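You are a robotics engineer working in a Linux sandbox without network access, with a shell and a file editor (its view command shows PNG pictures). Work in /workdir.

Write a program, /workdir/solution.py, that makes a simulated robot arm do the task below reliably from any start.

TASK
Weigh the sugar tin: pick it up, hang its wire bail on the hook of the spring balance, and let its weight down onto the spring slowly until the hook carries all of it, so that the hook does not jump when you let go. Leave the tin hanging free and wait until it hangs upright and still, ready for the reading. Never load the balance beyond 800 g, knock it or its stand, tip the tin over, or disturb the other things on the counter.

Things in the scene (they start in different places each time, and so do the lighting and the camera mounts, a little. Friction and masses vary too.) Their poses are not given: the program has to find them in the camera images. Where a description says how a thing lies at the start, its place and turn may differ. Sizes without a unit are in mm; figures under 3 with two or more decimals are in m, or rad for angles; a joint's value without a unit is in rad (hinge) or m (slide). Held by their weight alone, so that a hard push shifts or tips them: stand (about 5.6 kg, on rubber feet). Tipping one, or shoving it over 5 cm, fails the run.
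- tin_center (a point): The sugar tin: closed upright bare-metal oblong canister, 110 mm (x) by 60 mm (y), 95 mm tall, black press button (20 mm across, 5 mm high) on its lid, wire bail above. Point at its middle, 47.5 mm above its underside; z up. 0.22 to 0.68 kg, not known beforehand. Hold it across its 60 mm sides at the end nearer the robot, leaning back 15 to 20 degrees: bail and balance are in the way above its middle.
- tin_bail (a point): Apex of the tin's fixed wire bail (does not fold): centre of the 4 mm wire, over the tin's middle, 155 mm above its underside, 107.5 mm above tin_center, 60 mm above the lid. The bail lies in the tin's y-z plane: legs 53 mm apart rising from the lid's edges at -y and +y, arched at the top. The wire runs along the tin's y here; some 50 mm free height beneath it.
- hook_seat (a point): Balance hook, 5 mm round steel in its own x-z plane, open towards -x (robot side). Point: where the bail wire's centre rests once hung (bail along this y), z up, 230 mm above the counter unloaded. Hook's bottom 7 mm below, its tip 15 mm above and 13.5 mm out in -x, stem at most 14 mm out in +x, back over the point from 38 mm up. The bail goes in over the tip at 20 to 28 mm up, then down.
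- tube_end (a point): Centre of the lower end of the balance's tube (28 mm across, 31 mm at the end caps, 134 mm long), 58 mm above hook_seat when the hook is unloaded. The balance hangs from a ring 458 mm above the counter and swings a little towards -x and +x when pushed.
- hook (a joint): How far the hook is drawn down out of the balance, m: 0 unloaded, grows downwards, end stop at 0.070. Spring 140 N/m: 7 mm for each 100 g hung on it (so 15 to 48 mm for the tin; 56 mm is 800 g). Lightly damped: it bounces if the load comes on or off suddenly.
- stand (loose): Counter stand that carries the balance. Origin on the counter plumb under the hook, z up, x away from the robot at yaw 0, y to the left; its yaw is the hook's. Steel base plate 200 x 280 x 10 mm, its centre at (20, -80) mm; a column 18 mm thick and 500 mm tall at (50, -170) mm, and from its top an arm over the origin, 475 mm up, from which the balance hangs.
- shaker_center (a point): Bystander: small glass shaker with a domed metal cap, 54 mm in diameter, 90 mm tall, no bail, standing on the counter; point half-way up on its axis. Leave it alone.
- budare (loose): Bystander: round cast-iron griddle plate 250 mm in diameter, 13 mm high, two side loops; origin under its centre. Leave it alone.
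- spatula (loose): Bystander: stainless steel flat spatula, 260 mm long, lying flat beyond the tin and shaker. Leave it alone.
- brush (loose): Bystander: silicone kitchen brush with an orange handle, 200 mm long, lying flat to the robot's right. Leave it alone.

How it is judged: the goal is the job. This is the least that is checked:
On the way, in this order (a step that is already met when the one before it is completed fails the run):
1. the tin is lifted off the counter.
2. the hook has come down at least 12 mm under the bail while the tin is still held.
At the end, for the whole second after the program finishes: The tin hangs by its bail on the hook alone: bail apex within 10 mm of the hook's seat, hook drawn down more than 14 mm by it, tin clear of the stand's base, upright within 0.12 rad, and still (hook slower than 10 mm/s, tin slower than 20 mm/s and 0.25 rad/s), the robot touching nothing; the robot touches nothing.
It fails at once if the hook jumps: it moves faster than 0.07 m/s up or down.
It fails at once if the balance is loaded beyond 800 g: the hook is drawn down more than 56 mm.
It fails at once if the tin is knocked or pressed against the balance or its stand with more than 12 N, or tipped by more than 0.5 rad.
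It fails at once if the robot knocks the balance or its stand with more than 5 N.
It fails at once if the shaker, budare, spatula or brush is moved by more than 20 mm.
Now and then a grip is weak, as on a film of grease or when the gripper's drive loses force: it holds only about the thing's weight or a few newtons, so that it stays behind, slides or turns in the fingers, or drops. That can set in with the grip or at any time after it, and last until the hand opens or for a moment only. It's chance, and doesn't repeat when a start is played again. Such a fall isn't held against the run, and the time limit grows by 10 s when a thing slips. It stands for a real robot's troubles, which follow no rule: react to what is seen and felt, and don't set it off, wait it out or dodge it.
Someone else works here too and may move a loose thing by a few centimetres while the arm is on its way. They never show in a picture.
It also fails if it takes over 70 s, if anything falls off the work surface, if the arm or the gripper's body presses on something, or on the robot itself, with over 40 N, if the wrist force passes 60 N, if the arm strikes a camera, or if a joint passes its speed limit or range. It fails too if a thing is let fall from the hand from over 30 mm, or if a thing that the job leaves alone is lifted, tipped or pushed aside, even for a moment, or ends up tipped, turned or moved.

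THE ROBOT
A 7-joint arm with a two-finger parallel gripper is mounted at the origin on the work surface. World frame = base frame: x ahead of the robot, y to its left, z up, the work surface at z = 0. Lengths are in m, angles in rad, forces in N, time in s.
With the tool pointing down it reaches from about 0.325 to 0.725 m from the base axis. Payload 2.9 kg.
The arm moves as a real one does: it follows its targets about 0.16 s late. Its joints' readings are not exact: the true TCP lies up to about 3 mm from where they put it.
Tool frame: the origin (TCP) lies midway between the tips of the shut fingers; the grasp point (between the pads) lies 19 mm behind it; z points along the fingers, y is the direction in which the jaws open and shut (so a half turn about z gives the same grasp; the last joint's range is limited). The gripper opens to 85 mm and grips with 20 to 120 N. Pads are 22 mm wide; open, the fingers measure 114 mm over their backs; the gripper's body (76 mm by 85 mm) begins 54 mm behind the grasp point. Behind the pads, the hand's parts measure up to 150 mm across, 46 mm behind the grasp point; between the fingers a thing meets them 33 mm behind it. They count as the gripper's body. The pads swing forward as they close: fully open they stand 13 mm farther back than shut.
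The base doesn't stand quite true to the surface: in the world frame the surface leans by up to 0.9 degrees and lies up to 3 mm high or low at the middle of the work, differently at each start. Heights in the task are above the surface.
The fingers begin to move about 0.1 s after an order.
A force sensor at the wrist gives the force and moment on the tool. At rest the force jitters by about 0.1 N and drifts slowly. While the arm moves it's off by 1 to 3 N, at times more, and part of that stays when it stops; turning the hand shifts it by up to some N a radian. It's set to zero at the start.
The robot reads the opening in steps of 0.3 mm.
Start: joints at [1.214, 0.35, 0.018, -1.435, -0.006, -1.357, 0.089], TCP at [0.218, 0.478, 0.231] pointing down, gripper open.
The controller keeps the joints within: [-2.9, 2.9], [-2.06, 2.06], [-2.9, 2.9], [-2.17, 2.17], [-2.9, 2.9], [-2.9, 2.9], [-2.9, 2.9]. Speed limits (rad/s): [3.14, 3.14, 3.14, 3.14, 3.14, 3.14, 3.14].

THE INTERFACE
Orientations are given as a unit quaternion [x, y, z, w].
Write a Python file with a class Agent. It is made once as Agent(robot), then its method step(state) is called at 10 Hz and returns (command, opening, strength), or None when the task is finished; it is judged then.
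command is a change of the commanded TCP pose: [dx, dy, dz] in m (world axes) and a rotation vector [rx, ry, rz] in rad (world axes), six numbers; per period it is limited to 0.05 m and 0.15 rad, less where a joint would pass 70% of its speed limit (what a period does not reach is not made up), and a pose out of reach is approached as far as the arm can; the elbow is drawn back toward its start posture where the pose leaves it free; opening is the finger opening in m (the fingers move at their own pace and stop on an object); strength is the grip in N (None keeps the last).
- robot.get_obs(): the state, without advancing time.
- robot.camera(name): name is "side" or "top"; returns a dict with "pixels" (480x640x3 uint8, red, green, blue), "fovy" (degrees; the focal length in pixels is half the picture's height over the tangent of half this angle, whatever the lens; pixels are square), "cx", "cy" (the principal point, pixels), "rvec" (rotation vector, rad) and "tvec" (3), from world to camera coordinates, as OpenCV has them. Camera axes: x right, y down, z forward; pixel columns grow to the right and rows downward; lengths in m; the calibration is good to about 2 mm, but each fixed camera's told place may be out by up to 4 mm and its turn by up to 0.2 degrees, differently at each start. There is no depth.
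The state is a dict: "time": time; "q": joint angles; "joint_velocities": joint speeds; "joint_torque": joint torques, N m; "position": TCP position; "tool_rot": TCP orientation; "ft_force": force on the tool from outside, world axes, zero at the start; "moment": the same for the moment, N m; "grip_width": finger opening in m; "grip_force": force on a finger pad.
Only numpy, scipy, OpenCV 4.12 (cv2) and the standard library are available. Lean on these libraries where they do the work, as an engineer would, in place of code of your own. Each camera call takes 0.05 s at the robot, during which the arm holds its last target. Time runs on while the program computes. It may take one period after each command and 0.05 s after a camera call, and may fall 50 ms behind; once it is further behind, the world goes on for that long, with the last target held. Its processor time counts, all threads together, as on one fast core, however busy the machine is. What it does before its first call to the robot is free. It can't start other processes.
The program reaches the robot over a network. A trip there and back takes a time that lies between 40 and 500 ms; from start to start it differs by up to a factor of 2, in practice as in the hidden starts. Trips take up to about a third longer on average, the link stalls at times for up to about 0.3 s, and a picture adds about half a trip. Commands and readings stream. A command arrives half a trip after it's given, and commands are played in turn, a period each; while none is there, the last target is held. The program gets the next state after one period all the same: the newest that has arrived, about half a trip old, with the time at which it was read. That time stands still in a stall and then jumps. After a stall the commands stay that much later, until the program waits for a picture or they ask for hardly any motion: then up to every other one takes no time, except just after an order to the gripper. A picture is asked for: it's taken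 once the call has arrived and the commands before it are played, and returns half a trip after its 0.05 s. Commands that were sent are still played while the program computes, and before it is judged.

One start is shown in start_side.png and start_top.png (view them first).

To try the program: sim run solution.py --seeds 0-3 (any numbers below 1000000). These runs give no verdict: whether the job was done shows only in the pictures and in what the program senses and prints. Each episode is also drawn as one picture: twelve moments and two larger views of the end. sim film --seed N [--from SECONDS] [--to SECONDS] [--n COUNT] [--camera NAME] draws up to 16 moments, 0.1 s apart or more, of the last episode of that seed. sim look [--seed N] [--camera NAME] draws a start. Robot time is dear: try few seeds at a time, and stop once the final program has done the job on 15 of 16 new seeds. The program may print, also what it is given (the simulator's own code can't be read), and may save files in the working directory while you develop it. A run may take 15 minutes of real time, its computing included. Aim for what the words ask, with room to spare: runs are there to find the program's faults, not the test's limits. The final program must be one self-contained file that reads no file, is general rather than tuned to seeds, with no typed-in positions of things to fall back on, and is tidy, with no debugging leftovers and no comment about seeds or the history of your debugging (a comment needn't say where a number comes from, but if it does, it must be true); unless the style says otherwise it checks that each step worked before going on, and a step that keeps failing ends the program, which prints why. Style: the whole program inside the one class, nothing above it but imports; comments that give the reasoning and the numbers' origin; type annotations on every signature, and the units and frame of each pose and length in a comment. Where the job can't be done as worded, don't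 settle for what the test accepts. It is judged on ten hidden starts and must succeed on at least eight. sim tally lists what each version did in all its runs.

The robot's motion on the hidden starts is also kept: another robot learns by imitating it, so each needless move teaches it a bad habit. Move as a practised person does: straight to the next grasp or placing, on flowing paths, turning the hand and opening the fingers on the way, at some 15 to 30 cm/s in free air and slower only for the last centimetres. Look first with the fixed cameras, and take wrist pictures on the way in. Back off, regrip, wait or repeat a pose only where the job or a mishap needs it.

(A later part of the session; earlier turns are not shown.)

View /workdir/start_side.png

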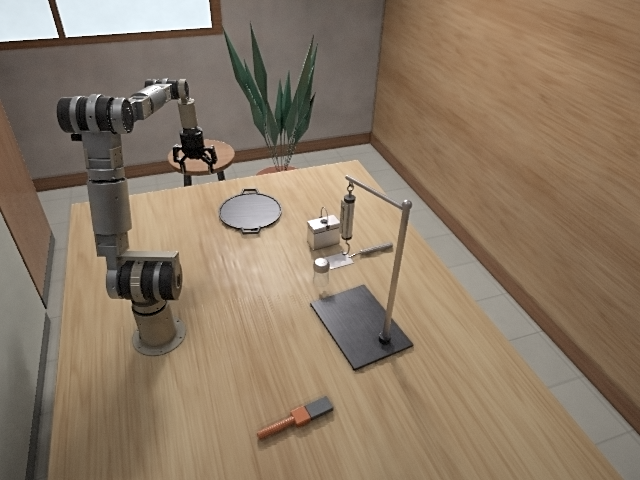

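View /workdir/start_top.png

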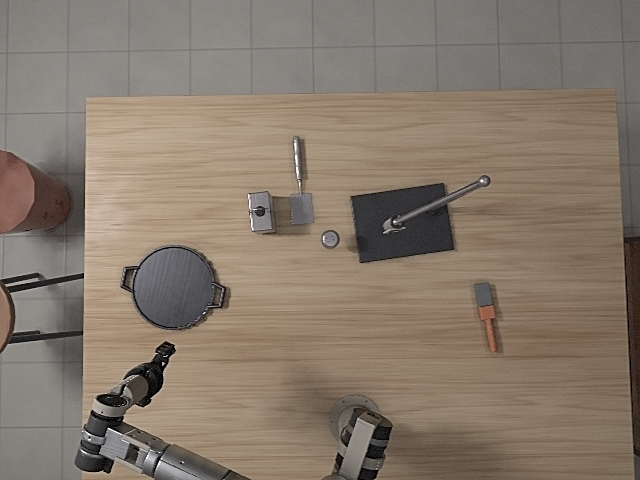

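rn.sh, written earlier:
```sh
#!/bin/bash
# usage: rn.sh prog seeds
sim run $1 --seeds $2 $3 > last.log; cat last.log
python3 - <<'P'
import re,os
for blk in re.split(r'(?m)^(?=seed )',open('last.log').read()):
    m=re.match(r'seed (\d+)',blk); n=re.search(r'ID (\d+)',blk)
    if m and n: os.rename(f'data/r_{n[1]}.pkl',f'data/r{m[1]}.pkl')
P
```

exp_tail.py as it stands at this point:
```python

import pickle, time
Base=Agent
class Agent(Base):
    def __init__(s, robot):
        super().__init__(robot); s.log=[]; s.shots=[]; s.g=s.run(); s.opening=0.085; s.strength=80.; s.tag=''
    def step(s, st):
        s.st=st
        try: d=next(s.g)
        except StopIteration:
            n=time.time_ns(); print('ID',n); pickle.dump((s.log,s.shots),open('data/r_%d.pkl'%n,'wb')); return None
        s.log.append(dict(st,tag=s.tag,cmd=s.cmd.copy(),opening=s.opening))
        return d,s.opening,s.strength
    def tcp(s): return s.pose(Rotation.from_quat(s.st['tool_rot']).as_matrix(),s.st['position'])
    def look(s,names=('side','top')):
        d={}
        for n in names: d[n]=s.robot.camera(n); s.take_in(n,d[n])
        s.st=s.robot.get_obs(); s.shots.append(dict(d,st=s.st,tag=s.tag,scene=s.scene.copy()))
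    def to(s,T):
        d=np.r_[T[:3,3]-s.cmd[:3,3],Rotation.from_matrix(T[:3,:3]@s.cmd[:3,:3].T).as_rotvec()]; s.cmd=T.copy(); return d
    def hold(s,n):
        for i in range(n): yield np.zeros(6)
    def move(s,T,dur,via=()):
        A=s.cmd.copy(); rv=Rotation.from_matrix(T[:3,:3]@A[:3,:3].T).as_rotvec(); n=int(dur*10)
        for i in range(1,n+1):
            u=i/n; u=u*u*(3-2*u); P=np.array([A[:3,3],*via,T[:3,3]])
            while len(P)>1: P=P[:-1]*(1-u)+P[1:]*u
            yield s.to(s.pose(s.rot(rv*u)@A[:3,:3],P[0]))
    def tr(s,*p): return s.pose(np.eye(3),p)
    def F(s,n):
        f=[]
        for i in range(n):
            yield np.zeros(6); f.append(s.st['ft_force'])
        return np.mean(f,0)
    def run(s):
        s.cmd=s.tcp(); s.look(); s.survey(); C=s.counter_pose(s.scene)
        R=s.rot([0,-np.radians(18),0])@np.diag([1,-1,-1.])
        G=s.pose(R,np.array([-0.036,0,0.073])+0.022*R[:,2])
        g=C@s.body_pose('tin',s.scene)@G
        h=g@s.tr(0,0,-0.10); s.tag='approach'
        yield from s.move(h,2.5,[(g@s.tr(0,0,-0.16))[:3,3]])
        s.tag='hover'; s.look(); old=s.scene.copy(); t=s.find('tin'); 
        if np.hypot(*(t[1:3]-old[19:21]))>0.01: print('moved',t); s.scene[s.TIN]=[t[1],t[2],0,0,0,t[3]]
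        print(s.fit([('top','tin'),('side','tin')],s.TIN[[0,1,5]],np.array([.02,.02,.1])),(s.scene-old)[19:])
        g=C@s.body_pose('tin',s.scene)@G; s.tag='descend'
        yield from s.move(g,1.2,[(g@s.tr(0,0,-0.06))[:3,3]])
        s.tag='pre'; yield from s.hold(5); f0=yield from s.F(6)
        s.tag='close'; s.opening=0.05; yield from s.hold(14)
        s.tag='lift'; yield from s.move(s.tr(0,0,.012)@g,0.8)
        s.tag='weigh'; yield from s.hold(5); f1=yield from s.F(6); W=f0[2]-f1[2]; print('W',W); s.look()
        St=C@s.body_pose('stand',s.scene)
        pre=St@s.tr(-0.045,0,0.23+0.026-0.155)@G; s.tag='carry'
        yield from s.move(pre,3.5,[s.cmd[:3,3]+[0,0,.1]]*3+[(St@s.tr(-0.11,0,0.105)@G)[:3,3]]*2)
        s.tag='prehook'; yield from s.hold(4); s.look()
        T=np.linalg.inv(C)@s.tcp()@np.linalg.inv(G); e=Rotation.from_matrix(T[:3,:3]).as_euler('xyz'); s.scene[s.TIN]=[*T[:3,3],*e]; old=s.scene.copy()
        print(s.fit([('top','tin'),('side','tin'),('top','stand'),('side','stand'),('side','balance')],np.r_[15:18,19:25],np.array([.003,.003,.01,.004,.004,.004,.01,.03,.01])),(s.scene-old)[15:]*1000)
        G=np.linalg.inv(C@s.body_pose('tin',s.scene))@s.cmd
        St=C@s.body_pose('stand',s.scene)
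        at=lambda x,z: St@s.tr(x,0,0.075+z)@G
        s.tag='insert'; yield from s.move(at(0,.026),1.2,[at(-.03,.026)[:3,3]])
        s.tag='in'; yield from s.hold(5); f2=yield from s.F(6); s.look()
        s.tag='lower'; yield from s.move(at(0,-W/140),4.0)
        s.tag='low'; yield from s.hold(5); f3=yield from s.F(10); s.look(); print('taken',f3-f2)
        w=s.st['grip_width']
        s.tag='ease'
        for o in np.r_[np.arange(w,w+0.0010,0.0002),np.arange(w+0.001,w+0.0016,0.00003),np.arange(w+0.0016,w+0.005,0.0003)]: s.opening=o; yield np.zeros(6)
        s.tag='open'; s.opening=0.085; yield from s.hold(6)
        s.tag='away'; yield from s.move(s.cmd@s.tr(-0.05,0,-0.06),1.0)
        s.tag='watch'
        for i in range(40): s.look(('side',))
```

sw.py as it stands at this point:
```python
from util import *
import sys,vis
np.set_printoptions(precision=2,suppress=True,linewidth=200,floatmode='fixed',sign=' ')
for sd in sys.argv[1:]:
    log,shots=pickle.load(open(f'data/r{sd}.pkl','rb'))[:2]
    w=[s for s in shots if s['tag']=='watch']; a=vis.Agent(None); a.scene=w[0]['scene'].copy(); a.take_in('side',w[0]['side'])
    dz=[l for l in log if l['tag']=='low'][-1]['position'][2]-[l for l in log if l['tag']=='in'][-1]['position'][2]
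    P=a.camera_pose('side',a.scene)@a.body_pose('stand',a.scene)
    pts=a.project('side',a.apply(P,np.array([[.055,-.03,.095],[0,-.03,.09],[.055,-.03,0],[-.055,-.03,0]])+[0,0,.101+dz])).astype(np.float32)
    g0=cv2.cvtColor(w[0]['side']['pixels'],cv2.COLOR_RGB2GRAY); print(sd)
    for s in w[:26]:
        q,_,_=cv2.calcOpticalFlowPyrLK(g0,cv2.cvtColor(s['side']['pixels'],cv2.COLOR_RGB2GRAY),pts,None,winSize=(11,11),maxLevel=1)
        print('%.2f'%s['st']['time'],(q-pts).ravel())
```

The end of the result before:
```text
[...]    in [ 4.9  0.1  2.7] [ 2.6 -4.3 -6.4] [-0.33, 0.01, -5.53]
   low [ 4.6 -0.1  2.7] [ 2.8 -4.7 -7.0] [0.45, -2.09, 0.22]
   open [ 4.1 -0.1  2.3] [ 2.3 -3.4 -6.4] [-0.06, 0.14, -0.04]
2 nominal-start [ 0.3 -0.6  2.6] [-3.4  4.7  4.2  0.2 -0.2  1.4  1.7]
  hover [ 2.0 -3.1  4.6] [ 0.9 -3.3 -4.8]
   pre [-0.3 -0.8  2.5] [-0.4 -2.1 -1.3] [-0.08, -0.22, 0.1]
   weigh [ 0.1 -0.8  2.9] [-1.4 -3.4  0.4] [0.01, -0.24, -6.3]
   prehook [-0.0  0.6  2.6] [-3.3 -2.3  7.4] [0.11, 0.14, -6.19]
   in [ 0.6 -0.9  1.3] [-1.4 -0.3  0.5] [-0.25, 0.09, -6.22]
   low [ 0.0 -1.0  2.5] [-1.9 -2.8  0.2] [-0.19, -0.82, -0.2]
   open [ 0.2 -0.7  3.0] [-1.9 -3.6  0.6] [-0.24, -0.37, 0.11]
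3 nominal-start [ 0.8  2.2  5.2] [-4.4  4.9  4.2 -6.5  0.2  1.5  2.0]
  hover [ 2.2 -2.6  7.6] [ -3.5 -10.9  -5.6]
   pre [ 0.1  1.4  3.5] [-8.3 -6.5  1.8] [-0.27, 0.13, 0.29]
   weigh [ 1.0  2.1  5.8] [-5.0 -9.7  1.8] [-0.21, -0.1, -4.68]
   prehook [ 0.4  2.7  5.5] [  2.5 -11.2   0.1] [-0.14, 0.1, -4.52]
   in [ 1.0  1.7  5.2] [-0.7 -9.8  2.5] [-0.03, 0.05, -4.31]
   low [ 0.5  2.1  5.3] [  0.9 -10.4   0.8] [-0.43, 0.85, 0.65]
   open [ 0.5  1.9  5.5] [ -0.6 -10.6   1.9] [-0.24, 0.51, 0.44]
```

```bash
cd /workdir; cat > solution.py <<'E'
from collections.abc import Callable, Generator, Sequence
from typing import Any

import cv2
import numpy as np
from numpy.typing import ArrayLike
from scipy.interpolate import BSpline
from scipy.optimize import approx_fprime
from scipy.spatial.transform import Rotation


class Agent:
    """Hangs the sugar tin on the spring balance and leaves it there, upright and still.

    Lengths are in m, angles in rad, forces in N, times in s. A pose is a 4x4 matrix. Frames:
      world    the robot's base.
      counter  the world, leant and shifted so that the counter is z = 0 and z is plumb.
      stand    on the counter under the hook; the hook opens towards -x.
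      tin      middle of the tin's underside, x along its length, z towards the bail.
      tool     the TCP, z along the fingers, y across the jaws.

    The job is a chain of stages. Each is a generator that yields one command a period, checks
    its own result and returns the next stage; a failed check leads to `recover`.
    """

    class Mishap(Exception):
        """A step did not work, but the job may still be saved."""

    class Failure(Exception):
        """The job cannot go on."""

    Motion = Generator[np.ndarray, None, Any]
    Check = Callable[[], None]

    # The robot, from its data sheet.
    PERIOD = 0.1
    START_TCP = np.array([0.218, 0.478, 0.231])  # world; the servo's first target
    OPEN = 0.085
    WORK_MIDDLE = np.array([0.525, 0.0, 0.0])  # world; halfway between the limits of reach

    # The things, from the task.
    TIN_SIZE = np.array([0.110, 0.060, 0.095])
    BAIL = np.array([0.0, 0.0, 0.155])  # tin frame
    WEIGHT_RANGE = (0.22 * 9.81, 0.68 * 9.81)
    PLATE_SIZE = np.array([0.200, 0.280, 0.010])
    PLATE_CENTRE = np.array([0.020, -0.080])  # stand frame
    SEAT_HEIGHT = 0.230  # above the counter, hook unloaded
    SPRING = 140.0  # N/m

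    # The grasp. Pads here (tin frame) are wholly on the tin's near end, and with the hand leant
    # back its body stays about 15 mm from the bail and from the balance's tube.
    PADS = np.array([-0.036, 0.0, 0.073])
    PADS_BEHIND_TCP = 0.022  # 19 mm when shut, a little more at the tin's width
    LEAN = np.radians(18)
    STRENGTH = 80.0  # the heaviest tin twists the pads with 0.24 N m
    SQUEEZE = 0.050  # opening ordered: the fingers get there only if the tin is gone
    HOVER = 0.10  # back along the fingers: their tips are then as high as the bail

    # The way to the hook.
    CARRY_HEIGHT = 0.108  # underside: 18 mm over the shaker, the lid 20 mm under the hook
    STAND_OFF = 0.060  # bail before the hook; still clear if the stand was moved 4 cm closer
    ENTRY = 0.025  # bail above the seat, in the 20 to 28 mm gap over the hook's tip
    LOWER_SPEED = 0.020  # m/s, well under the 0.07 at which the hook counts as jumping

    MISHAPS_ALLOWED = 4
    LAST_MOMENT = 67.0  # of the 70 s

    # Layout of the scene vector, which is fitted to the pictures.
    COUNTER = np.arange(0, 3)  # height at WORK_MIDDLE, lean about world x and y
    CAMERA = {"side": np.arange(3, 9), "top": np.arange(9, 15)}  # own frame: shift, turn
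    STAND = np.arange(15, 18)  # counter frame: x, y, yaw
    TIN = np.arange(18, 24)  # counter frame: x, y, z, roll, pitch, yaw
    # Share of a body's visible outline that has to lie on edges in the pictures. A right fit
    # gives 0.6 to 0.85.
    GOOD_FIT = 0.5

    def __init__(self, robot: Any) -> None:
        self.robot = robot
        self.state: dict[str, Any] = {}
        self.views: dict[str, dict[str, Any]] = {}
        self.scene = np.zeros(24)
        self.target = np.eye(4)  # commanded TCP pose, world
        self.opening = self.OPEN
        self.grasp = self.planned_grasp()  # TCP pose in the tin frame
        self.weight: float | None = None  # of the tin in the hand, once it is weighed
        self.bare = np.zeros((0, 2))  # counter frame x, y: room to put the tin down
        self.commands = self.job()

    def step(self, state: dict[str, Any]) -> tuple[np.ndarray, float, float] | None:
        self.state = state
        try:
            return next(self.commands), self.opening, self.STRENGTH
        except StopIteration:
            return None
        except self.Failure as failure:
            print(f"Giving up: {failure}.")
            return None

    # ------------------------------------------------------------------ the job

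    def job(self) -> Motion:
        # The reading is still a few mm from the servo's target at the start, so only the yaw
        # is taken from it.
        heading = self.tcp()[:3, 0]
        down = self.turn([0, 0, np.arctan2(heading[1], heading[0])]) @ np.diag([1.0, -1, -1])
        self.target = self.pose(down, self.START_TCP)
        self.survey()
        stage, mishaps = self.pick_up, 0
        while stage is not None:
            try:
                stage = yield from stage()
            except self.Mishap as mishap:
                mishaps += 1
                if mishaps > self.MISHAPS_ALLOWED:
                    raise self.Failure(f"{mishap}, and that makes {mishaps} mishaps")
                print(f"{self.state['time']:.1f} s: {mishap}.")
                stage = self.recover

    def pick_up(self) -> Motion:
        """Goes to the tin, grips it, and weighs it just clear of the counter."""
        self.grasp, self.weight, self.opening = self.planned_grasp(), None, self.OPEN
        grip = self.tcp_for(self.body_pose("tin"))
        hover = grip @ self.shift([0, 0, -self.HOVER])
        if np.linalg.norm(hover[:3, 3] - self.target[:3, 3]) > 0.02:
            yield from self.glide(hover, 0.27, [self.apply(hover, [0, 0, -0.05])])

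        # Someone may have moved the tin in the meantime.
        self.look()
        if not self.locate_standing_tin(0.06, 0.1):
            raise self.Mishap("the tin is not where it was")
        grip = self.tcp_for(self.body_pose("tin"))
        yield from self.glide(grip, 0.15, [self.apply(grip, [0, 0, -0.08])], self.no_bump(8.0))
        yield from self.pause(3)

        # Closing at 5 cm/s centres the tin without a jolt. Until a pad can reach the tin, the
        # wrist reads the empty hand, in the very pose in which the tin will be weighed.
        empty = []
        for _ in range(25):
            if not empty or (self.state["grip_width"] > 0.074 and self.state["grip_force"] < 0.1):
                empty.append(self.state["ft_force"][2])
            if self.state["grip_force"] > 0.75 * self.STRENGTH:
                break
            self.opening = max(self.opening - 0.005, self.SQUEEZE)
            yield from self.pause(1)
        self.check_grip()

        yield from self.glide(self.shift([0, 0, 0.018]) @ self.target, 0.05, (), self.check_grip)
        yield from self.pause(2, self.check_grip)
        self.look()
        if not (self.locate_held_tin() and self.well_held()):
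            raise self.Mishap("the tin did not come up square in the fingers")
        self.locate_stand()
        weight = np.median(empty) - (yield from self.pause(6, self.check_grip))
        if not self.WEIGHT_RANGE[0] - 0.5 < weight < self.WEIGHT_RANGE[1] + 0.5:
            raise self.Mishap(f"the wrist feels {weight:.1f} N, which is not the tin's weight")
        self.weight = float(np.clip(weight, *self.WEIGHT_RANGE))
        return self.carry

    def carry(self) -> Motion:
        """Brings the bail in front of the hook, over the shaker and round the balance."""
        stand = self.body_pose("stand")
        x, y, z = self.apply(np.linalg.inv(stand), self.held_tin(self.target)[:3, 3])
        corners = []  # of the path of the tin's origin, stand frame
        if x > -self.STAND_OFF and abs(y) < 0.10:
            x = -self.STAND_OFF - 0.01  # under the balance: out first, then up
            corners += [[x, y, z], [x, y, z + 0.02]]
        risen = np.array([x, y, self.CARRY_HEIGHT])
        gate = np.array([min(x, -0.085), 0.35 * y, self.CARRY_HEIGHT])
        distance = np.linalg.norm(gate - risen)
        corners.append(risen)
        if distance > 0.05:
            # A corner 4 cm along brings the curve to full height within the first 2 cm.
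            corners += [risen + (gate - risen) * 0.04 / distance, gate]
        goal = self.tcp_at_hook(-self.STAND_OFF, 0.0, self.ENTRY)
        here = self.held_tin(self.target)
        via = []
        for corner in corners:
            # The tin turns from its own yaw to the stand's along the way.
            turned = stand if corner is gate else here
            tin = self.pose(turned[:3, :3], self.apply(stand, corner))
            via.append(self.tcp_for(tin)[:3, 3])
        yield from self.glide(goal, 0.25, via, self.no_bump(7.0, self.check_grip))
        yield from self.pause(2, self.check_grip)

        # Seen side by side, tin and hook share the cameras' errors, and the arm's drops out.
        self.look()
        self.locate_stand()
        if not (self.locate_held_tin() and self.well_held()):
            raise self.Mishap("the tin has shifted in the fingers")
        return self.thread_on

    def thread_on(self) -> Motion:
        """Moves the bail in over the hook's tip, lined up well before it gets there."""
        lined_up = self.tcp_at_hook(-0.035, 0.0, self.ENTRY)[:3, 3]
        beside = lined_up - self.target[:3, 3]
        inward = self.counter_pose()[:3, :3] @ self.body_pose("stand")[:3, 0]
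        beside -= inward * max(beside @ inward, 0)
        via = [self.target[:3, 3] + beside, lined_up]
        goal = self.tcp_at_hook(0.0, 0.0, self.ENTRY)
        yield from self.glide(goal, 0.07, via, self.no_bump(4.0, self.check_grip))
        return self.let_down

    def let_down(self) -> Motion:
        """Lowers the tin until the wrist has handed its whole weight to the spring."""
        draw = self.weight / self.SPRING
        loaded = [self.state["ft_force"][2]]  # wrist force while it bears the whole tin
        seats: list[float] = []  # bail heights at which, by the force, the spring is slack
        excess: list[float] = []  # what the hook carries beyond the tin's weight
        ordered, sideways, trim, arrived = self.bail_at_hook(self.target)[2], 0.0, 0.0, 0
        across = self.counter_pose()[:3, :3] @ self.body_pose("stand")[:3, 1]
        side_forces = [self.state["ft_force"] @ across]
        for _ in range(120):
            if self.state["grip_width"] < 0.055:
                raise self.Mishap("the tin has left the fingers")
            height, force = self.bail_at_hook(self.tcp())[2], self.state["ft_force"]
            taken = force[2] - np.median(loaded)
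            excess.append(taken - self.weight)
            if height > 0.006 and taken < 1.5:
                loaded.append(force[2])
                side_forces.append(force @ across)
            elif taken > 0.8:
                seats.append(height + taken / self.SPRING)
                # The hook cannot give way sideways: a push from it means that the bail's arch
                # is off centre. Follow what exceeds the sensor's error in motion.
                push = force @ across - np.median(side_forces)
                sideways += 1.2e-4 * np.clip(push - np.clip(push, -0.5, 0.5), -3, 3)
            if height < -0.012 and max(excess[-4:]) + self.weight < 0.8:
                raise self.Mishap("the bail has missed the hook")
            if taken > self.weight + 2.0:
                raise self.Mishap("the tin has come down on something rigid")

            goal = (np.mean(seats[-6:]) if len(seats) > 2 else 0.0) - draw
            if abs(goal + trim - ordered) < 0.001:
                arrived += 1
                trim += 0.1 * (goal - height)  # the joints' friction holds the arm back
            # 0.12 N is under 1 mm of spring: let go at once, even the lightest tin would bob
            # at only 0.02 m/s. The bound widens because the arm creeps about its target.
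            if arrived > 3 and abs(np.mean(excess[-5:])) < 0.12 + 0.005 * max(arrived - 10, 0):
                return self.let_go
            most = self.LOWER_SPEED * self.PERIOD
            ordered += np.clip(0.5 * (goal + trim - ordered), -most, most)
            yield self.order(self.tcp_at_hook(0.0, sideways, ordered))
        raise self.Mishap("the load on the hook does not settle")

    def let_go(self) -> Motion:
        """Eases the pads off, so that any force left over slides away instead of springing."""
        # The pads' force falls by 30 to 70 N per mm opened, so this sheds about a fifth of it
        # each period.
        self.opening = self.state["grip_width"]
        for _ in range(35):
            if self.state["grip_force"] < 3.0:
                break
            self.opening += np.clip(4e-6 * self.state["grip_force"], 2e-5, 2e-4)
            yield from self.pause(1)
        # The last newtons go over more than one period of the spring (0.25 to 0.45 s).
        for creep in np.geomspace(8e-6, 1e-3, 18):
            self.opening += creep
            yield from self.pause(1)
        yield from self.withdraw()
        return self.watch

    def watch(self) -> Motion:
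        """Confirms that the tin hangs on the hook, and waits until it is upright and still."""
        yield from self.pause(2)
        self.look()
        if not self.locate_hanging_tin():
            raise self.Mishap("the tin does not hang on the hook")
        # Button and lid corners, tin frame; the tracker follows them to a few 0.01 pixels.
        marks = np.array([[0, 0, 0.097], [0.055, -0.03, 0.095], [0, -0.03, 0.09]])
        start = self.project("side", self.apply(self.seen_pose("side", "tin"), marks))
        first, track = self.views["side"]["grey"], []
        while self.state["time"] < self.LAST_MOMENT:
            yield from self.pause(1)
            self.look(["side"])
            spots = cv2.calcOpticalFlowPyrLK(first, self.views["side"]["grey"],
                                             start.astype(np.float32), None,
                                             winSize=(11, 11), maxLevel=1)[0]
            track.append((self.state["time"], spots))
            # 1.2 s is one whole swing of tin and balance together, their slowest. A span of
            # 0.2 pixels is about +-0.3 mm: under 8 mm/s even at the spring's quickest.
            since = min(self.state["time"] - 1.2, track[max(len(track) - 5, 0)][0])
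            recent = [spots for time, spots in track if time >= since]
            if len(recent) < 5 or track[0][0] > since:
                continue
            if np.median(np.linalg.norm(np.ptp(recent, axis=0), axis=1)) < 0.2:
                self.fit(["side"], ["tin"], self.TIN, [0.003] * 3 + [0.02] * 3)
                tin = self.body_pose("tin")
                tilt = np.arccos(min(tin[2, 2], 1.0))
                if tilt > 0.12:
                    raise self.Failure(f"the tin has come to rest {tilt:.2f} rad aslant")
                draw = self.SEAT_HEIGHT - self.apply(tin, self.BAIL)[2]
                print(f"The tin hangs still, {tilt:.2f} rad from upright, and draws the hook down "
                      f"{1000 * draw:.0f} mm: about {1000 * draw * self.SPRING / 9.81:.0f} g.")
                return None
        raise self.Failure("the tin does not stop swinging")

    # ------------------------------------------------------------------ mishaps

    def recover(self) -> Motion:
        """Finds out where the tin is and picks the stage to go on with."""
        yield from self.pause(2)
        if self.opening == self.SQUEEZE and self.tin_between_pads():
            self.look()
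            if self.locate_held_tin() and self.tin_between_pads():
                x, y, z = self.bail_at_hook(self.tcp())
                if self.weight and max(abs(x), abs(y)) < 0.012 and self.hook_is_drawn(z):
                    return self.let_go
                if self.weight and self.well_held() and self.grip_is_firm():
                    return self.carry
                yield from self.put_down()
        last_seen = self.held_tin(self.tcp()) if self.opening < self.OPEN else self.body_pose("tin")
        yield from self.withdraw()
        self.look()
        if self.weight and self.locate_hanging_tin():
            return self.watch
        self.scene[self.TIN] = [*last_seen[:2, 3], 0, 0, 0, np.arctan2(*last_seen[1::-1, 0])]
        if not self.locate_standing_tin(0.12, 0.8):
            raise self.Failure("the tin is not standing upright anywhere near where it was")
        return self.pick_up

    def hook_is_drawn(self, bail_height: float) -> bool:
        """Whether the hook has the tin: bail below the seat (m), and the wrist relieved."""
        return bail_height < -0.008 and self.state["ft_force"][2] > -0.4 * self.weight

    def put_down(self) -> Motion:
        """Stands a badly held tin on the nearest bare piece of counter, for a fresh grasp."""
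        tin = self.held_tin(self.target)
        pitch = self.scene[self.TIN][4]
        edge = np.array([np.sign(pitch) * self.TIN_SIZE[0] / 2, 0, 0])  # lowest edge, tin frame
        height = self.apply(tin, edge)[2]
        move = np.array([0, 0, -height])
        if height > 0.03:
            nearest = np.argmin(np.linalg.norm(self.bare - tin[:2, 3], axis=1))
            move[:2] = self.bare[nearest] - tin[:2, 3]
        above = self.tcp_for(self.shift([*move[:2], 0]) @ tin)[:3, 3]
        tin = self.shift(move) @ tin
        via = [above, above] if height > 0.03 else ()
        yield from self.glide(self.tcp_for(tin), 0.2, via, self.no_bump(15.0))
        # A tin that has turned in the fingers is rolled back about the edge it stands on. The
        # hand turns with it by 0.5 rad at most; from there it settles on its base by itself.
        if abs(pitch) > 0.05 and self.tin_between_pads():
            def rolled(share: float) -> np.ndarray:
                back = self.pose(self.turn([0, -share * np.clip(pitch, -0.3, 0.5), 0]), edge)
                return self.tcp_for(tin @ back @ self.shift(-edge))
            yield from self.glide(rolled(1.0), 0.08, [rolled(0.5)[:3, 3]], self.no_bump(15.0))
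        self.opening = self.state["grip_width"]
        for creep in np.geomspace(2e-4, 1e-3, 6):
            self.opening += creep
            yield from self.pause(1)

    # ------------------------------------------------------------------ touch

    def tin_between_pads(self) -> bool:
        return abs(self.state["grip_width"] - self.TIN_SIZE[1]) < 0.004

    def grip_is_firm(self) -> bool:
        return self.state["grip_force"] > 0.5 * self.STRENGTH

    def check_grip(self) -> None:
        if not self.tin_between_pads():
            raise self.Mishap("the tin is not between the pads")
        if not self.grip_is_firm():
            raise self.Mishap("the grip has gone weak")

    def no_bump(self, limit: float, also: Check | None = None) -> Check:
        """A check that the wrist force stays within `limit` N of what it is now."""
        before = self.state["ft_force"].copy()

        def check() -> None:
            if also:
                also()
            if np.linalg.norm(self.state["ft_force"] - before) > limit:
                raise self.Mishap("the wrist feels a force that should not be there")
        return check

    def well_held(self) -> bool:
        """Whether the grasp is near enough the planned one to keep its clearances."""
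        planned, pads = self.planned_grasp(), [0, 0, -self.PADS_BEHIND_TCP]
        x, _, z = self.apply(self.grasp, pads) - self.PADS
        turned = Rotation.from_matrix(self.grasp[:3, :3] @ planned[:3, :3].T).magnitude()
        return abs(x) < 0.012 and abs(z) < 0.014 and turned < 0.08

    # ------------------------------------------------------------------ motion

    def order(self, goal: np.ndarray) -> np.ndarray:
        """The command that takes the servo's target to `goal` (TCP pose, world)."""
        turn = Rotation.from_matrix(goal[:3, :3] @ self.target[:3, :3].T).as_rotvec()
        command = np.concatenate([goal[:3, 3] - self.target[:3, 3], turn])
        self.target = goal
        return command

    def pause(self, periods: int, check: Check | None = None) -> Motion:
        """Holds still; returns the mean upward force on the wrist meanwhile."""
        forces = []
        for _ in range(periods):
            yield np.zeros(6)
            if check:
                check()
            forces.append(self.state["ft_force"][2])
        return float(np.mean(forces))

    def glide(self, goal: np.ndarray, speed: float, via: Sequence[np.ndarray] = (),
              check: Check | None = None) -> Motion:
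        """One flowing move to `goal` (TCP pose, world), rounding the corners `via` (world)."""
        start = self.target
        corners = np.array([start[:3, 3], *via, goal[:3, 3]])
        degree = min(len(corners) - 1, 2)
        knots = np.pad(np.linspace(0, 1, len(corners) - degree + 1), degree, mode="edge")
        path = BSpline(knots, corners, degree)(np.linspace(0, 1, 200))
        covered = np.r_[0, np.cumsum(np.linalg.norm(np.diff(path, axis=0), axis=1))]
        turn = Rotation.from_matrix(goal[:3, :3] @ start[:3, :3].T).as_rotvec()
        # Cruise at `speed` or 0.7 rad/s, whichever takes longer, between smooth 0.6 s ramps.
        cruise = max(covered[-1] / speed, np.linalg.norm(turn) / 0.7, self.PERIOD)
        pace = np.convolve(np.ones(int(np.ceil(cruise / self.PERIOD))), np.hanning(8)[1:-1])
        for share in np.cumsum(pace) / pace.sum():
            position = [np.interp(share * covered[-1], covered, axis) for axis in path.T]
            yield self.order(self.pose(self.turn(share * turn) @ start[:3, :3], position))
            if check:
                check()

    def withdraw(self) -> Motion:
        """Opens the hand and draws it back from the tin, out of the cameras' way."""
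        self.opening = self.OPEN
        for _ in range(12):
            if self.state["grip_width"] > 0.068:
                break
            yield from self.pause(1)
        yield from self.glide(self.target @ self.shift([-0.02, 0, -0.095]), 0.18)

    # ------------------------------------------------------------------ frames

    @staticmethod
    def turn(vector: ArrayLike) -> np.ndarray:
        return cv2.Rodrigues(np.asarray(vector, float))[0]

    @staticmethod
    def pose(rotation: np.ndarray, position: ArrayLike) -> np.ndarray:
        pose = np.eye(4)
        pose[:3, :3], pose[:3, 3] = rotation, position
        return pose

    @classmethod
    def shift(cls, offset: ArrayLike) -> np.ndarray:
        return cls.pose(np.eye(3), offset)

    @staticmethod
    def apply(pose: np.ndarray, points: ArrayLike) -> np.ndarray:
        return np.asarray(points) @ pose[:3, :3].T + pose[:3, 3]

    def tcp(self) -> np.ndarray:
        """The TCP pose as read, world."""
        rotation = Rotation.from_quat(self.state["tool_rot"]).as_matrix()
        return self.pose(rotation, self.state["position"])

    def planned_grasp(self) -> np.ndarray:
        """TCP pose in the tin frame."""
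        leant = self.turn([0, -self.LEAN, 0]) @ np.diag([1.0, -1, -1])
        return self.pose(leant, self.PADS + self.PADS_BEHIND_TCP * leant[:, 2])

    def counter_pose(self) -> np.ndarray:
        """The counter frame in the world."""
        height, lean_x, lean_y = self.scene[self.COUNTER]
        lean = self.turn([lean_x, lean_y, 0])
        return self.pose(lean, self.WORK_MIDDLE - lean @ self.WORK_MIDDLE + [0, 0, height])

    def body_pose(self, body: str) -> np.ndarray:
        """The tin or the stand as last seen, counter frame."""
        if body == "tin":
            values = self.scene[self.TIN]
            return self.pose(Rotation.from_euler("xyz", values[3:]).as_matrix(), values[:3])
        x, y, yaw = self.scene[self.STAND]
        return self.pose(self.turn([0, 0, yaw]), [x, y, 0])

    def place_body(self, body: str, pose: np.ndarray) -> None:
        """Enters a pose (counter frame) of the tin or the stand in the scene."""
        angles = Rotation.from_matrix(pose[:3, :3]).as_euler("xyz")
        if body == "tin":
            self.scene[self.TIN] = [*pose[:3, 3], *angles]
        else:
            self.scene[self.STAND] = [*pose[:2, 3], angles[2]]

    def tcp_for(self, tin: np.ndarray) -> np.ndarray:
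        """The TCP pose (world) that holds the tin at `tin` (counter frame)."""
        return self.counter_pose() @ tin @ self.grasp

    def held_tin(self, tcp: np.ndarray) -> np.ndarray:
        """The held tin's pose (counter frame) with the TCP at `tcp` (world)."""
        return np.linalg.inv(self.counter_pose()) @ tcp @ np.linalg.inv(self.grasp)

    def tcp_at_hook(self, x: float, y: float, z: float) -> np.ndarray:
        """The TCP pose (world) with the tin upright and its bail at x, y, z from the hook's
        unloaded seat (stand axes)."""
        origin = np.array([x, y, self.SEAT_HEIGHT + z]) - self.BAIL
        return self.tcp_for(self.body_pose("stand") @ self.shift(origin))

    def bail_at_hook(self, tcp: np.ndarray) -> np.ndarray:
        """The held bail's apex from the unloaded seat (stand axes), the TCP at `tcp` (world)."""
        tin = np.linalg.inv(self.body_pose("stand")) @ self.held_tin(tcp)
        return self.apply(tin, self.BAIL) - [0, 0, self.SEAT_HEIGHT]

    # ------------------------------------------------------------------ finding things

    def survey(self) -> None:
        """Finds tin and stand, and with their known shapes the counter's lean and the cameras'
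        errors, so that both cameras agree from here on."""
        self.look()
        x, y, yaw = self.spot("tin")
        self.scene[self.TIN] = [x, y, 0, 0, 0, yaw]
        x, y, yaw = self.spot("stand")
        origin = np.array([x, y]) - self.turn([0, 0, yaw])[:2, :2] @ self.PLATE_CENTRE
        self.scene[self.STAND] = [*origin, yaw]
        bodies, places = ["tin", "stand"], np.r_[self.STAND, self.TIN[[0, 1, 5]]]
        loose = [0.02, 0.02, 0.1] * 2
        self.fit(["top"], bodies, places, loose, (3.0, 2.0))
        # About half of the stated bounds: 3 mm and 0.9 degrees for the counter, 4 mm and
        # 0.2 degrees for each camera.
        spread = [0.002, 0.007, 0.007] + ([0.002] * 3 + [0.0017] * 3) * 2 + loose
        free = np.r_[self.COUNTER, self.CAMERA["side"], self.CAMERA["top"], places]
        self.fit(list(self.CAMERA), bodies, free, spread, (4.0, 3.0, 2.0, 1.2, 1.0))
        for body in bodies:
            if self.match(body) < self.GOOD_FIT:
                raise self.Failure(f"the {body} is not to be found in the pictures")

        # Bare wood, 9.5 cm from anything else, in easy reach and not beyond the hook.
        ground, _, warmth = self.plan_view(0.0, 0.005)
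        wood = (np.abs(cv2.blur(warmth, (3, 3)) - 1) < 0.45).astype(np.uint8)
        wood[np.linalg.norm(ground[..., :2] - self.scene[self.TIN][:2], axis=2) < 0.075] = 1
        room = 0.005 * cv2.distanceTransform(wood, cv2.DIST_L2, 5)
        reach = np.linalg.norm(ground, axis=2)
        bare = ground[(room > 0.095) & (reach > 0.43) & (reach < 0.66) & (ground[..., 1] > -0.3)]
        self.bare = np.vstack([bare[:, :2], self.scene[self.TIN][:2]])

    def locate_standing_tin(self, reach: float, swivel: float) -> bool:
        """Looks for the tin within `reach` m and `swivel` rad of its last pose. It may stand
        on the counter, on the stand's plate, or aslant on the plate's edge."""
        self.search("tin", [0, 0, 1], np.arange(-swivel, swivel + 0.01, 0.1), np.zeros(3),
                    [reach, reach, 0])
        off_plate = self.apply(np.linalg.inv(self.body_pose("stand")), self.scene[self.TIN][:3])
        off_plate = np.max(np.abs(off_plate[:2] - self.PLATE_CENTRE) - self.PLATE_SIZE[:2] / 2)
        if off_plate > self.TIN_SIZE[0] / 2:
            self.scene[self.TIN[2:5]] = 0
            self.fit(list(self.CAMERA), ["tin"], self.TIN[[0, 1, 5]], [0.01, 0.01, 0.1])
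        else:
            self.fit(list(self.CAMERA), ["tin"], self.TIN, [0.01] * 3 + [0.1] * 3,
                     (4.0, 3.0, 2.0, 1.2, 1.0))
        return self.match("tin") > self.GOOD_FIT

    def locate_held_tin(self) -> bool:
        """Measures the grasp. Flat pads let the tin slide and turn only in their own plane."""
        self.place_body("tin", self.held_tin(self.tcp()))
        pads = self.apply(self.grasp, [0, 0, -self.PADS_BEHIND_TCP])
        self.search("tin", [0, 1, 0], np.arange(-0.3, 1.25, 0.075), pads, [0.028, 0, 0.024])
        self.fit(list(self.CAMERA), ["tin"], self.TIN, [0.004] * 3 + [0.01, 0.05, 0.01])
        if self.match("tin") < self.GOOD_FIT:
            return False
        self.grasp = np.linalg.inv(self.counter_pose() @ self.body_pose("tin")) @ self.tcp()
        return True

    def locate_hanging_tin(self) -> bool:
        """Looks for the tin plumb under the hook, at any draw that its weight can give."""
        hung = self.shift([0, 0, self.SEAT_HEIGHT - 0.032] - self.BAIL)
        self.place_body("tin", self.body_pose("stand") @ hung)
        self.search("tin", [0, 0, 1], np.arange(-0.5, 0.55, 0.1), np.zeros(3),
                    [0.012, 0.008, 0.024])
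        self.fit(list(self.CAMERA), ["tin"], self.TIN, [0.004] * 3 + [0.03, 0.03, 0.1])
        tin = np.linalg.inv(self.body_pose("stand")) @ self.body_pose("tin")
        x, y, z = self.apply(tin, self.BAIL)
        return (self.match("tin") > self.GOOD_FIT and np.hypot(x, y) < 0.015
                and tin[2, 3] > self.PLATE_SIZE[2] + 0.008 and z < self.SEAT_HEIGHT - 0.008)

    def locate_stand(self) -> None:
        """Follows the stand, should someone have moved it."""
        self.search("stand", [0, 0, 1], np.zeros(1), np.zeros(3), [0.06, 0.06, 0])
        self.fit(list(self.CAMERA), ["stand"], self.STAND, [0.01, 0.01, 0.05])
        if self.match("stand") < self.GOOD_FIT:
            raise self.Failure("the stand is no longer to be found in the pictures")

    # ------------------------------------------------------------------ pictures

    def look(self, names: Sequence[str] = ("side", "top")) -> None:
        """Takes pictures and keeps their edges, leaving out the hand."""
        shots = {name: self.robot.camera(name) for name in names}
        self.state = self.robot.get_obs()
        for name, shot in shots.items():
            self.take_in(name, shot)

    def take_in(self, name: str, shot: dict[str, Any]) -> None:
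        # Two channels that hardly depend on the lighting: log brightness, and warmth, which
        # tells wood from metal. The factor gives their typical edges about equal size.
        rgb = shot["pixels"].astype(np.float32)
        total = rgb[..., 0] + rgb[..., 1] + rgb[..., 2] + 30
        image = cv2.merge([np.log(total), 4 * (rgb[..., 0] - rgb[..., 2]) / total])
        smooth = cv2.GaussianBlur(image, (0, 0), 0.6)
        view = self.views[name] = {
            "grey": cv2.cvtColor(shot["pixels"], cv2.COLOR_RGB2GRAY),
            "image": image,
            "slope": cv2.merge([cv2.Scharr(smooth, -1, *axis, scale=1 / 32)
                                for axis in ((1, 0), (0, 1))]),
            "hidden": np.zeros(total.shape, np.uint8),
            "pose": self.pose(self.turn(shot["rvec"]), shot["tvec"]),  # world to camera
            "focal": total.shape[0] / 2 / np.tan(np.radians(shot["fovy"]) / 2),
            "centre": np.array([shot["cx"], shot["cy"]]),
        }
        # Wrist and fingers as rods, tool frame: one end, the other end, radius.
        pad = self.state["grip_width"] / 2 + 0.006
        rods = [([0, 0, -0.11], [0, 0, -0.30], 0.047)]
        for side in (-1, 1):
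            rods += [([0, side * pad, -0.014], [0, side * 0.058, -0.07], 0.016),
                     ([0, side * 0.058, -0.07], [0, 0, -0.10], 0.020)]
        for *ends, radius in rods:
            ends = self.apply(view["pose"] @ self.tcp(), ends)
            a, b = np.rint(self.project(name, ends)).astype(int).tolist()
            cv2.line(view["hidden"], a, b, 1, int(2 * radius * view["focal"] / ends[0, 2]) + 1)
        view["slope"][view["hidden"] > 0] = 0

    def camera_pose(self, name: str) -> np.ndarray:
        """The counter frame in a camera's frame."""
        error = self.scene[self.CAMERA[name]]
        corrected = self.pose(self.turn(error[3:]), error[:3]) @ self.views[name]["pose"]
        return corrected @ self.counter_pose()

    def seen_pose(self, name: str, body: str) -> np.ndarray:
        """A body's pose in a camera's frame."""
        return self.camera_pose(name) @ self.body_pose(body)

    def project(self, name: str, points: np.ndarray) -> np.ndarray:
        """Pixels of points given in the camera's frame."""
        view = self.views[name]
        return points[..., :2] / points[..., 2:] * view["focal"] + view["centre"]

    def plan_view(self, height: float, cell: float) -> tuple[np.ndarray, np.ndarray, np.ndarray]:
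        """The top picture laid on a level grid over the work area: the grid's points (counter
        frame), log brightness, and warmth (1 for the counter's wood, 0 for grey)."""
        x, y = np.arange(0.25, 0.9, cell), np.arange(-0.6, 0.6, cell)
        points = np.stack(np.broadcast_arrays(x[:, None], y[None], height), axis=-1)
        pixels = self.project("top", self.apply(self.camera_pose("top"), points))
        light, warmth = cv2.split(cv2.remap(self.views["top"]["image"], pixels.astype(np.float32),
                                            None, cv2.INTER_LINEAR))
        return points, light, warmth / np.median(warmth)

    def spot(self, body: str) -> tuple[float, float, float]:
        """Rough x, y, yaw (counter frame) of the tin's lid, a grey oblong with a dark button, or
        of the stand's plate, a dark oblong. Either has its x pointing away from the robot."""
        size, cell = (self.TIN_SIZE, 0.004) if body == "tin" else (self.PLATE_SIZE, 0.008)
        points, light, warmth = self.plan_view(size[2], cell)
        grey = np.clip(2 * (0.8 - warmth), 0, 1)
        if body == "tin":
            button = cv2.GaussianBlur(light, (0, 0), 5) - cv2.GaussianBlur(light, (0, 0), 1.8)
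            likeness, bonus = grey, np.clip(button, -0.25, 0.25)
        else:
            likeness, bonus = np.clip(np.median(light) - light, 0, 0.5) * (1 + grey), 0.0
        radius = int(np.hypot(*size[:2]) / 2 / cell) + 4
        u, v = np.mgrid[-radius:radius + 1, -radius:radius + 1] * cell
        found = []
        for yaw in np.radians(np.arange(-90, 90, 6)):
            outside = np.maximum(np.abs(u * np.cos(yaw) + v * np.sin(yaw)) - size[0] / 2,
                                 np.abs(v * np.cos(yaw) - u * np.sin(yaw)) - size[1] / 2) / cell
            inner, outer = (outside < 0) & (outside > -5), (outside > 0) & (outside < 3)
            border = (inner / inner.sum() - outer / outer.sum()).astype(np.float32)
            _, score, _, (column, row) = cv2.minMaxLoc(cv2.filter2D(likeness, -1, border) + bonus)
            found.append((score, *points[row, column, :2], yaw))
        return max(found)[1:]

    def edges(self, body: str, eye: np.ndarray) -> tuple[np.ndarray, np.ndarray]:
        """Points on the edges that a camera at `eye` sees, and the edges' directions there, all
        in the body's frame. Sizes that the task does not give were measured in the pictures."""
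        points, directions = [], []
        up = np.array([0.0, 0.0, 1.0])
        from_side = np.hypot(*eye[:2]) > 0.7 * abs(eye[2])

        def line(a: ArrayLike, b: ArrayLike, spacing: float) -> None:
            length = np.linalg.norm(np.subtract(b, a))
            points.append(np.linspace(a, b, int(length / spacing) + 2)[1:-1])
            directions.append(np.broadcast_to(np.subtract(b, a) / length, points[-1].shape))

        def rod(a: ArrayLike, b: ArrayLike, radius: float, spacing: float,
                sides: Sequence[int] = (-1, 1)) -> None:
            across = np.cross(np.subtract(b, a), eye - a)
            for offset in np.outer(sides, across * radius / np.linalg.norm(across)):
                line(a + offset, b + offset, spacing)

        def arc(centre: ArrayLike, axis: np.ndarray, radius: float, angles: np.ndarray) -> None:
            across = np.cross(axis, eye - centre + [1e-4, 0, 0])
            near = np.cross(across, axis)  # angle 0 is the point nearest the camera
            basis = np.array([near / np.linalg.norm(near), across / np.linalg.norm(across)])
            points.append(centre + radius * np.c_[np.cos(angles), np.sin(angles)] @ basis)
            directions.append(np.c_[-np.sin(angles), np.cos(angles)] @ basis)

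        def box(centre: ArrayLike, half: np.ndarray, bottom: float, top: float, spacing: float,
                thin: bool) -> None:
            corners = centre + half * np.array([[1, -1], [1, 1], [-1, 1], [-1, -1]])
            outward = np.array([[1, 0], [0, 1], [-1, 0], [0, -1]])
            facing = ((eye[:2] - corners) * outward).sum(axis=1) > 0.15 * abs(eye[2])
            for i, (a, b) in enumerate(zip(corners, np.roll(corners, -1, axis=0))):
                if not (thin and facing[i]):
                    line([*a, top], [*b, top], spacing)
                if facing[i]:
                    line([*a, bottom], [*b, bottom], spacing)
                if from_side and not thin and (facing[i] or facing[i - 1]):
                    line([*a, bottom], [*a, top], spacing)

        circle = np.linspace(0, 2 * np.pi, 12, endpoint=False)
        if body == "tin":
            # Its rounded edges show 1 mm inside the nominal box.
            box([0, 0], self.TIN_SIZE[:2] / 2 - 0.001, 0, self.TIN_SIZE[2] - 0.001, 0.007, False)
            arc([0, 0, 0.097], up, 0.0145, circle)  # the button's black collar
        else:
            ball = np.array([0.05, -0.17, 0.487])
            box(self.PLATE_CENTRE, self.PLATE_SIZE[:2] / 2, 0.002, self.PLATE_SIZE[2], 0.014, True)
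            rod([0.05, -0.17, 0.05], [0.05, -0.17, 0.45], 0.009, 0.02)  # column
            rod([0.045, -0.153, 0.475], [0, 0, 0.475], 0.0055, 0.013)  # arm
            arc(ball, (eye - ball) / np.linalg.norm(eye - ball), 0.012, circle)
            if from_side:  # the tube's far flank (the scale hides the near one) and its two caps
                rod([0, 0, 0.295], [0, 0, 0.41], 0.014, 0.009, (-1,) if eye[1] > 0 else (1,))
                arc([0, 0, 0.288], up, 0.0145, np.linspace(-1.4, 1.4, 9))
                arc([0, 0, 0.422], up, 0.0145, np.pi + np.linspace(-1.5, 1.5, 8))
        return np.concatenate(points), np.concatenate(directions)

    def outline(self, name: str, seen: np.ndarray, points: np.ndarray,
                directions: np.ndarray) -> tuple[np.ndarray, np.ndarray]:
        """Pixels and unit normals of the edges of a body at pose `seen` in a camera's frame."""
        pixels = self.project(name, self.apply(seen, points))
        along = self.project(name, self.apply(seen, points + 1e-3 * directions)) - pixels
        return pixels, along[:, ::-1] * [1, -1] / np.linalg.norm(along, axis=1, keepdims=True)

    def contrast(self, name: str, pixels: np.ndarray, normals: np.ndarray,
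                 interpolation: int) -> np.ndarray:
        """How surely an edge with the given normal lies at each pixel of a 2-D array, 0 to 1."""
        slope = cv2.remap(self.views[name]["slope"], pixels.astype(np.float32), None, interpolation)
        nx, ny = normals[..., 0].astype(np.float32), normals[..., 1].astype(np.float32)
        power = sum((dx * nx + dy * ny) ** 2 - (dx * ny - dy * nx) ** 2
                    for dx, dy in ((slope[..., 0], slope[..., 2]), (slope[..., 1], slope[..., 3])))
        power = np.maximum(power, 0)
        return power / (power + 0.06 ** 2)  # the wood's grain stays under 0.06 a pixel

    def search(self, body: str, axis: ArrayLike, angles: np.ndarray, pivot: np.ndarray,
               reach: ArrayLike) -> None:
        """Moves a body to where its outline lies best on edges: tries `angles` about `axis`
        through `pivot` and shifts of up to `reach`, all in the body's frame."""
        # Steps of 4 mm (1.5 pixels) leave the best try within an edge's width of the truth.
        steps = [0.004 * np.arange(-round(r / 0.004), round(r / 0.004) + 1) for r in reach]
        shifts = np.stack(np.meshgrid(*steps), axis=-1).reshape(-1, 3)
        turns = [self.pose(self.turn(np.multiply(axis, angle)), pivot) @ self.shift(-pivot)
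                 for angle in angles]
        scores = np.zeros((len(turns), len(shifts)))
        for name in self.CAMERA:
            seen = self.seen_pose(name, body)
            points, directions = (part[::2] for part in
                                  self.edges(body, np.linalg.inv(seen)[:3, 3]))
            moves = (shifts @ seen[:3, :3].T).astype(np.float32)[:, None]
            for score, turn in zip(scores, turns):
                _, normals = self.outline(name, seen @ turn, points, directions)
                moved = self.apply(seen @ turn, points).astype(np.float32) + moves
                score += self.contrast(name, self.project(name, moved), normals,
                                       cv2.INTER_LINEAR).sum(axis=1)
        turn, shift = np.unravel_index(np.argmax(scores), scores.shape)
        self.place_body(body, self.body_pose(body) @ self.shift(shifts[shift]) @ turns[turn])

    def nearest_edges(self, name: str, body: str, reach: float) -> dict[str, np.ndarray]:
        """For each point of a body's outline, the picture's edge about `reach` pixels across."""
        seen = self.seen_pose(name, body)
        points, directions = self.edges(body, np.linalg.inv(seen)[:3, 3])
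        pixels, normals = self.outline(name, seen, points, directions)
        offsets = np.arange(-2 * reach, 2 * reach + 0.01, 0.125)
        sure = self.contrast(name, pixels[:, None] + offsets[:, None] * normals[:, None],
                             normals[:, None], cv2.INTER_CUBIC)
        peaks = sure[:, 1:-1] * (sure[:, 1:-1] >= np.maximum(sure[:, :-2], sure[:, 2:]))
        slopes = np.sqrt(peaks / (1 - peaks))
        best = np.argmax(slopes * np.exp(-0.5 * (offsets[1:-1] / reach) ** 2), axis=1)
        hidden = cv2.remap(self.views[name]["hidden"], pixels[None].astype(np.float32), None,
                           cv2.INTER_NEAREST)[0] > 0
        parts = {"point": points, "normal": normals, "offset": offsets[1:-1][best],
                 "pixel": pixels + offsets[1:-1][best, None] * normals,
                 "sure": peaks[np.arange(len(best)), best]}
        return {key: part[~hidden] for key, part in parts.items()}

    def match(self, body: str) -> float:
        """The share of a body's visible outline that lies within a pixel of an edge."""
        found = [self.nearest_edges(name, body, 1.0) for name in self.CAMERA]
        hits = np.concatenate([edge["sure"] * (np.abs(edge["offset"]) <= 1) for edge in found])
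        return float(hits.sum() / max(len(hits), 60))

    def fit(self, names: Sequence[str], bodies: Sequence[str], free: np.ndarray,
            spread: ArrayLike, reaches: Sequence[float] = (2.5, 1.5, 1.0)) -> None:
        """Pulls the outlines onto the pictures' edges by changing the scene's entries `free`,
        each trusted beforehand to within its `spread`. Edges are sought ever nearer."""
        prior, change = self.scene[free].copy(), np.zeros(len(free))  # change: in spreads
        for reach in reaches:
            found = {(name, body): self.nearest_edges(name, body, reach)
                     for name in names for body in bodies}

            def misses(trial: np.ndarray) -> np.ndarray:
                self.scene[free] = prior + trial * spread
                return np.concatenate([
                    ((self.project(name, self.apply(self.seen_pose(name, body), edge["point"]))
                      - edge["pixel"]) * edge["normal"]).sum(axis=1)
                    for (name, body), edge in found.items()])

            sure = np.concatenate([edge["sure"] for edge in found.values()])
            miss, jacobian = misses(change), approx_fprime(change, misses, 1e-3)
            step = np.zeros(len(free))
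            for _ in range(6):  # Cauchy weights: shadows and reflections give false edges
                weighted = jacobian.T * sure / (1 + (2 * (miss + jacobian @ step) / reach) ** 2)
                step = -np.linalg.solve(weighted @ jacobian + np.eye(len(free)),
                                        weighted @ miss + change)
            change = change + step
            self.scene[free] = prior + change * spread
E
cat > dev_tail.py <<'E'

import pickle, time
Base=Agent
class Agent(Base):
    INJECT=None
    def __init__(s, robot):
        super().__init__(robot); s.log=[]; s.shots=[]; s.notes=[]; s.t0=None; s.weak=None; s.tag=''
    def where(s):
        g=s.commands; n=[]
        while g is not None and hasattr(g,'gi_code'): n.append(g.gi_code.co_name); g=g.gi_yieldfrom
        return n[1] if len(n)>1 else ''
    def look(s,names=('side','top')):
        s.cur={}; super().look(names); s.shots.append(dict(s.cur,st=s.state,tag=s.tag,scene=s.scene.copy(),grasp=s.grasp.copy()))
    def take_in(s,n,shot): s.cur[n]=shot; super().take_in(n,shot)
    def match(s,b):
        m=super().match(b); s.notes.append('%s%.2f'%(b[0],m)); s.shots[-1]['fit_'+b]=s.scene.copy(); return m
    def step(s, st):
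        r=super().step(st); s.tag=s.where()
        if r is None:
            print(' '.join(s.notes)); n=time.time_ns(); print('ID',n); pickle.dump((s.log,s.shots),open('data/r_%d.pkl'%n,'wb')); return None
        if s.INJECT:
            stage,delay,dur,gap=s.INJECT
            if s.t0 is None and s.tag==stage: s.t0=st['time']+delay
            if s.t0 is not None and s.t0<=st['time']<s.t0+dur and s.weak!='done':
                if s.opening>0.062: s.weak='done'
                else: r=(r[0],max(gap,r[1]),r[2])
        s.log.append(dict(st,tag=s.tag,cmd=s.target.copy(),opening=s.opening,weight=s.weight))
        return r
E
cat > rep.py <<'E'
import sys,pickle,numpy as np
for sd in sys.argv[1:]:
    log,shots=pickle.load(open(f'data/r{sd}.pkl','rb'))
    st=[];
    for l in log:
        if not st or st[-1][0]!=l['tag']: st.append((l['tag'],l['time']))
    out=' '.join('%s@%.1f'%x for x in st)
    G=[l for l in log if l['tag']=='let_go']; D=[l for l in log if l['tag']=='let_down']
    if G and D:
        a=np.mean([l['ft_force'] for l in G[:6]],0); fr=[l['ft_force'] for l in G if l['grip_width']>0.0612 and np.allclose(l['cmd'],G[0]['cmd'])]
        b=np.mean(fr,0); W=G[0]['weight']; v=max(abs(y['position'][2]-x['position'][2])/max(y['time']-x['time'],.05) for x,y in zip(D,D[1:]))
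        k=np.polyfit([l['position'][2] for l in D[-22:]],[l['ft_force'][2] for l in D[-22:]],1)
        zc=D[-1]['position'][2]+W/140; entry=np.max([l['position'][2] for l in D[:3]])-zc
        out+='\n    W %.2f resid %s  step-release v %.3f  max lower v %.3f entry %.1f'%(W,(a-b).round(2),abs(a-b)[2]/140*np.sqrt(140*9.81/W),v,entry*1000)
    print(sd,out)
E
cat solution.py dev_tail.py > dev.py; ./rn.sh dev.py 0-3; python3 rep.py 0 1 2 3
```

```text
seed 0: ran (30.84 s, 0.63 s of it while the program computed)
  peaks (forces smoothed over 0.04 s; joint_speed as a share of its limit): {'wrist_N': 9.63, 'joint_speed': 0.26}
  printed:
    5.2 s: the grip has gone weak.
    The tin hangs still, 0.02 rad from upright, and draws the hook down 25 mm: about 357 g.
    t0.80 s0.83 t0.78 t0.77 t0.82 t0.81 t0.76 s0.83 s0.80 t0.74 t0.81
    ID 1799214943821258787
seed 1: ran (23.73 s, 0.33 s of it while the program computed)
  peaks (forces smoothed over 0.04 s; joint_speed as a share of its limit): {'wrist_N': 6.84, 'joint_speed': 0.38}
  printed:
    The tin hangs still, 0.01 rad from upright, and draws the hook down 37 mm: about 534 g.
    t0.72 s0.83 t0.75 t0.74 s0.84 s0.81 t0.73 t0.78
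    ID 1799214931725317576
seed 2: ran (24.88 s, 0.33 s of it while the program computed)
  peaks (forces smoothed over 0.04 s; joint_speed as a share of its limit): {'wrist_N': 9.62, 'joint_speed': 0.36}; upsets: ['tin was moved 19 mm at 2.3 s']
  printed:
    The tin hangs still, 0.00 rad from upright, and draws the hook down 45 mm: about 639 g.
    t0.81 s0.89 t0.78 t0.78 s0.89 s0.89 t0.80 t0.80
    ID 1799214933794448216
seed 3: ran (23.38 s, 0.32 s of it while the program computed)
  peaks (forces smoothed over 0.04 s; joint_speed as a share of its limit): {'wrist_N': 5.9, 'joint_speed': 0.43}; upsets: ['tin was moved 25 mm at 2.2 s']
  printed:
    The tin hangs still, 0.02 rad from upright, and draws the hook down 35 mm: about 494 g.
    t0.85 s0.82 t0.80 t0.76 s0.82 s0.80 t0.76 t0.74
    ID 1799214931133856623
seed 0 drawn, picture: /workdir/pics/film_23_0.png
seed 1 drawn, picture: /workdir/pics/film_23_1.png
seed 2 drawn, picture: /workdir/pics/film_23_2.png
seed 3 drawn, picture: /workdir/pics/film_23_3.png
4 run
0 pick_up@0.0 recover@5.2 pick_up@8.2 carry@13.9 thread_on@16.8 let_down@18.6 let_go@21.7 watch@26.4
    W 3.57 resid [ 0.04 -0.24 -0.15]  step-release v 0.020  max lower v 0.029 entry 23.0
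1 pick_up@0.0 carry@7.3 thread_on@9.8 let_down@11.5 let_go@15.8 watch@20.4
    W 5.45 resid [ 0.02 -0.22  0.03]  step-release v 0.004  max lower v 0.030 entry 27.6
2 pick_up@0.0 carry@7.2 thread_on@10.6 let_down@12.3 let_go@17.2 watch@21.6
    W 6.60 resid [-0.12 -1.27  0.53]  step-release v 0.054  max lower v 0.029 entry 27.0
3 pick_up@0.0 carry@7.7 thread_on@10.2 let_down@11.9 let_go@15.6 watch@19.8
    W 4.67 resid [-0.12  0.44 -0.19]  step-release v 0.023  max lower v 0.028 entry 24.4
```

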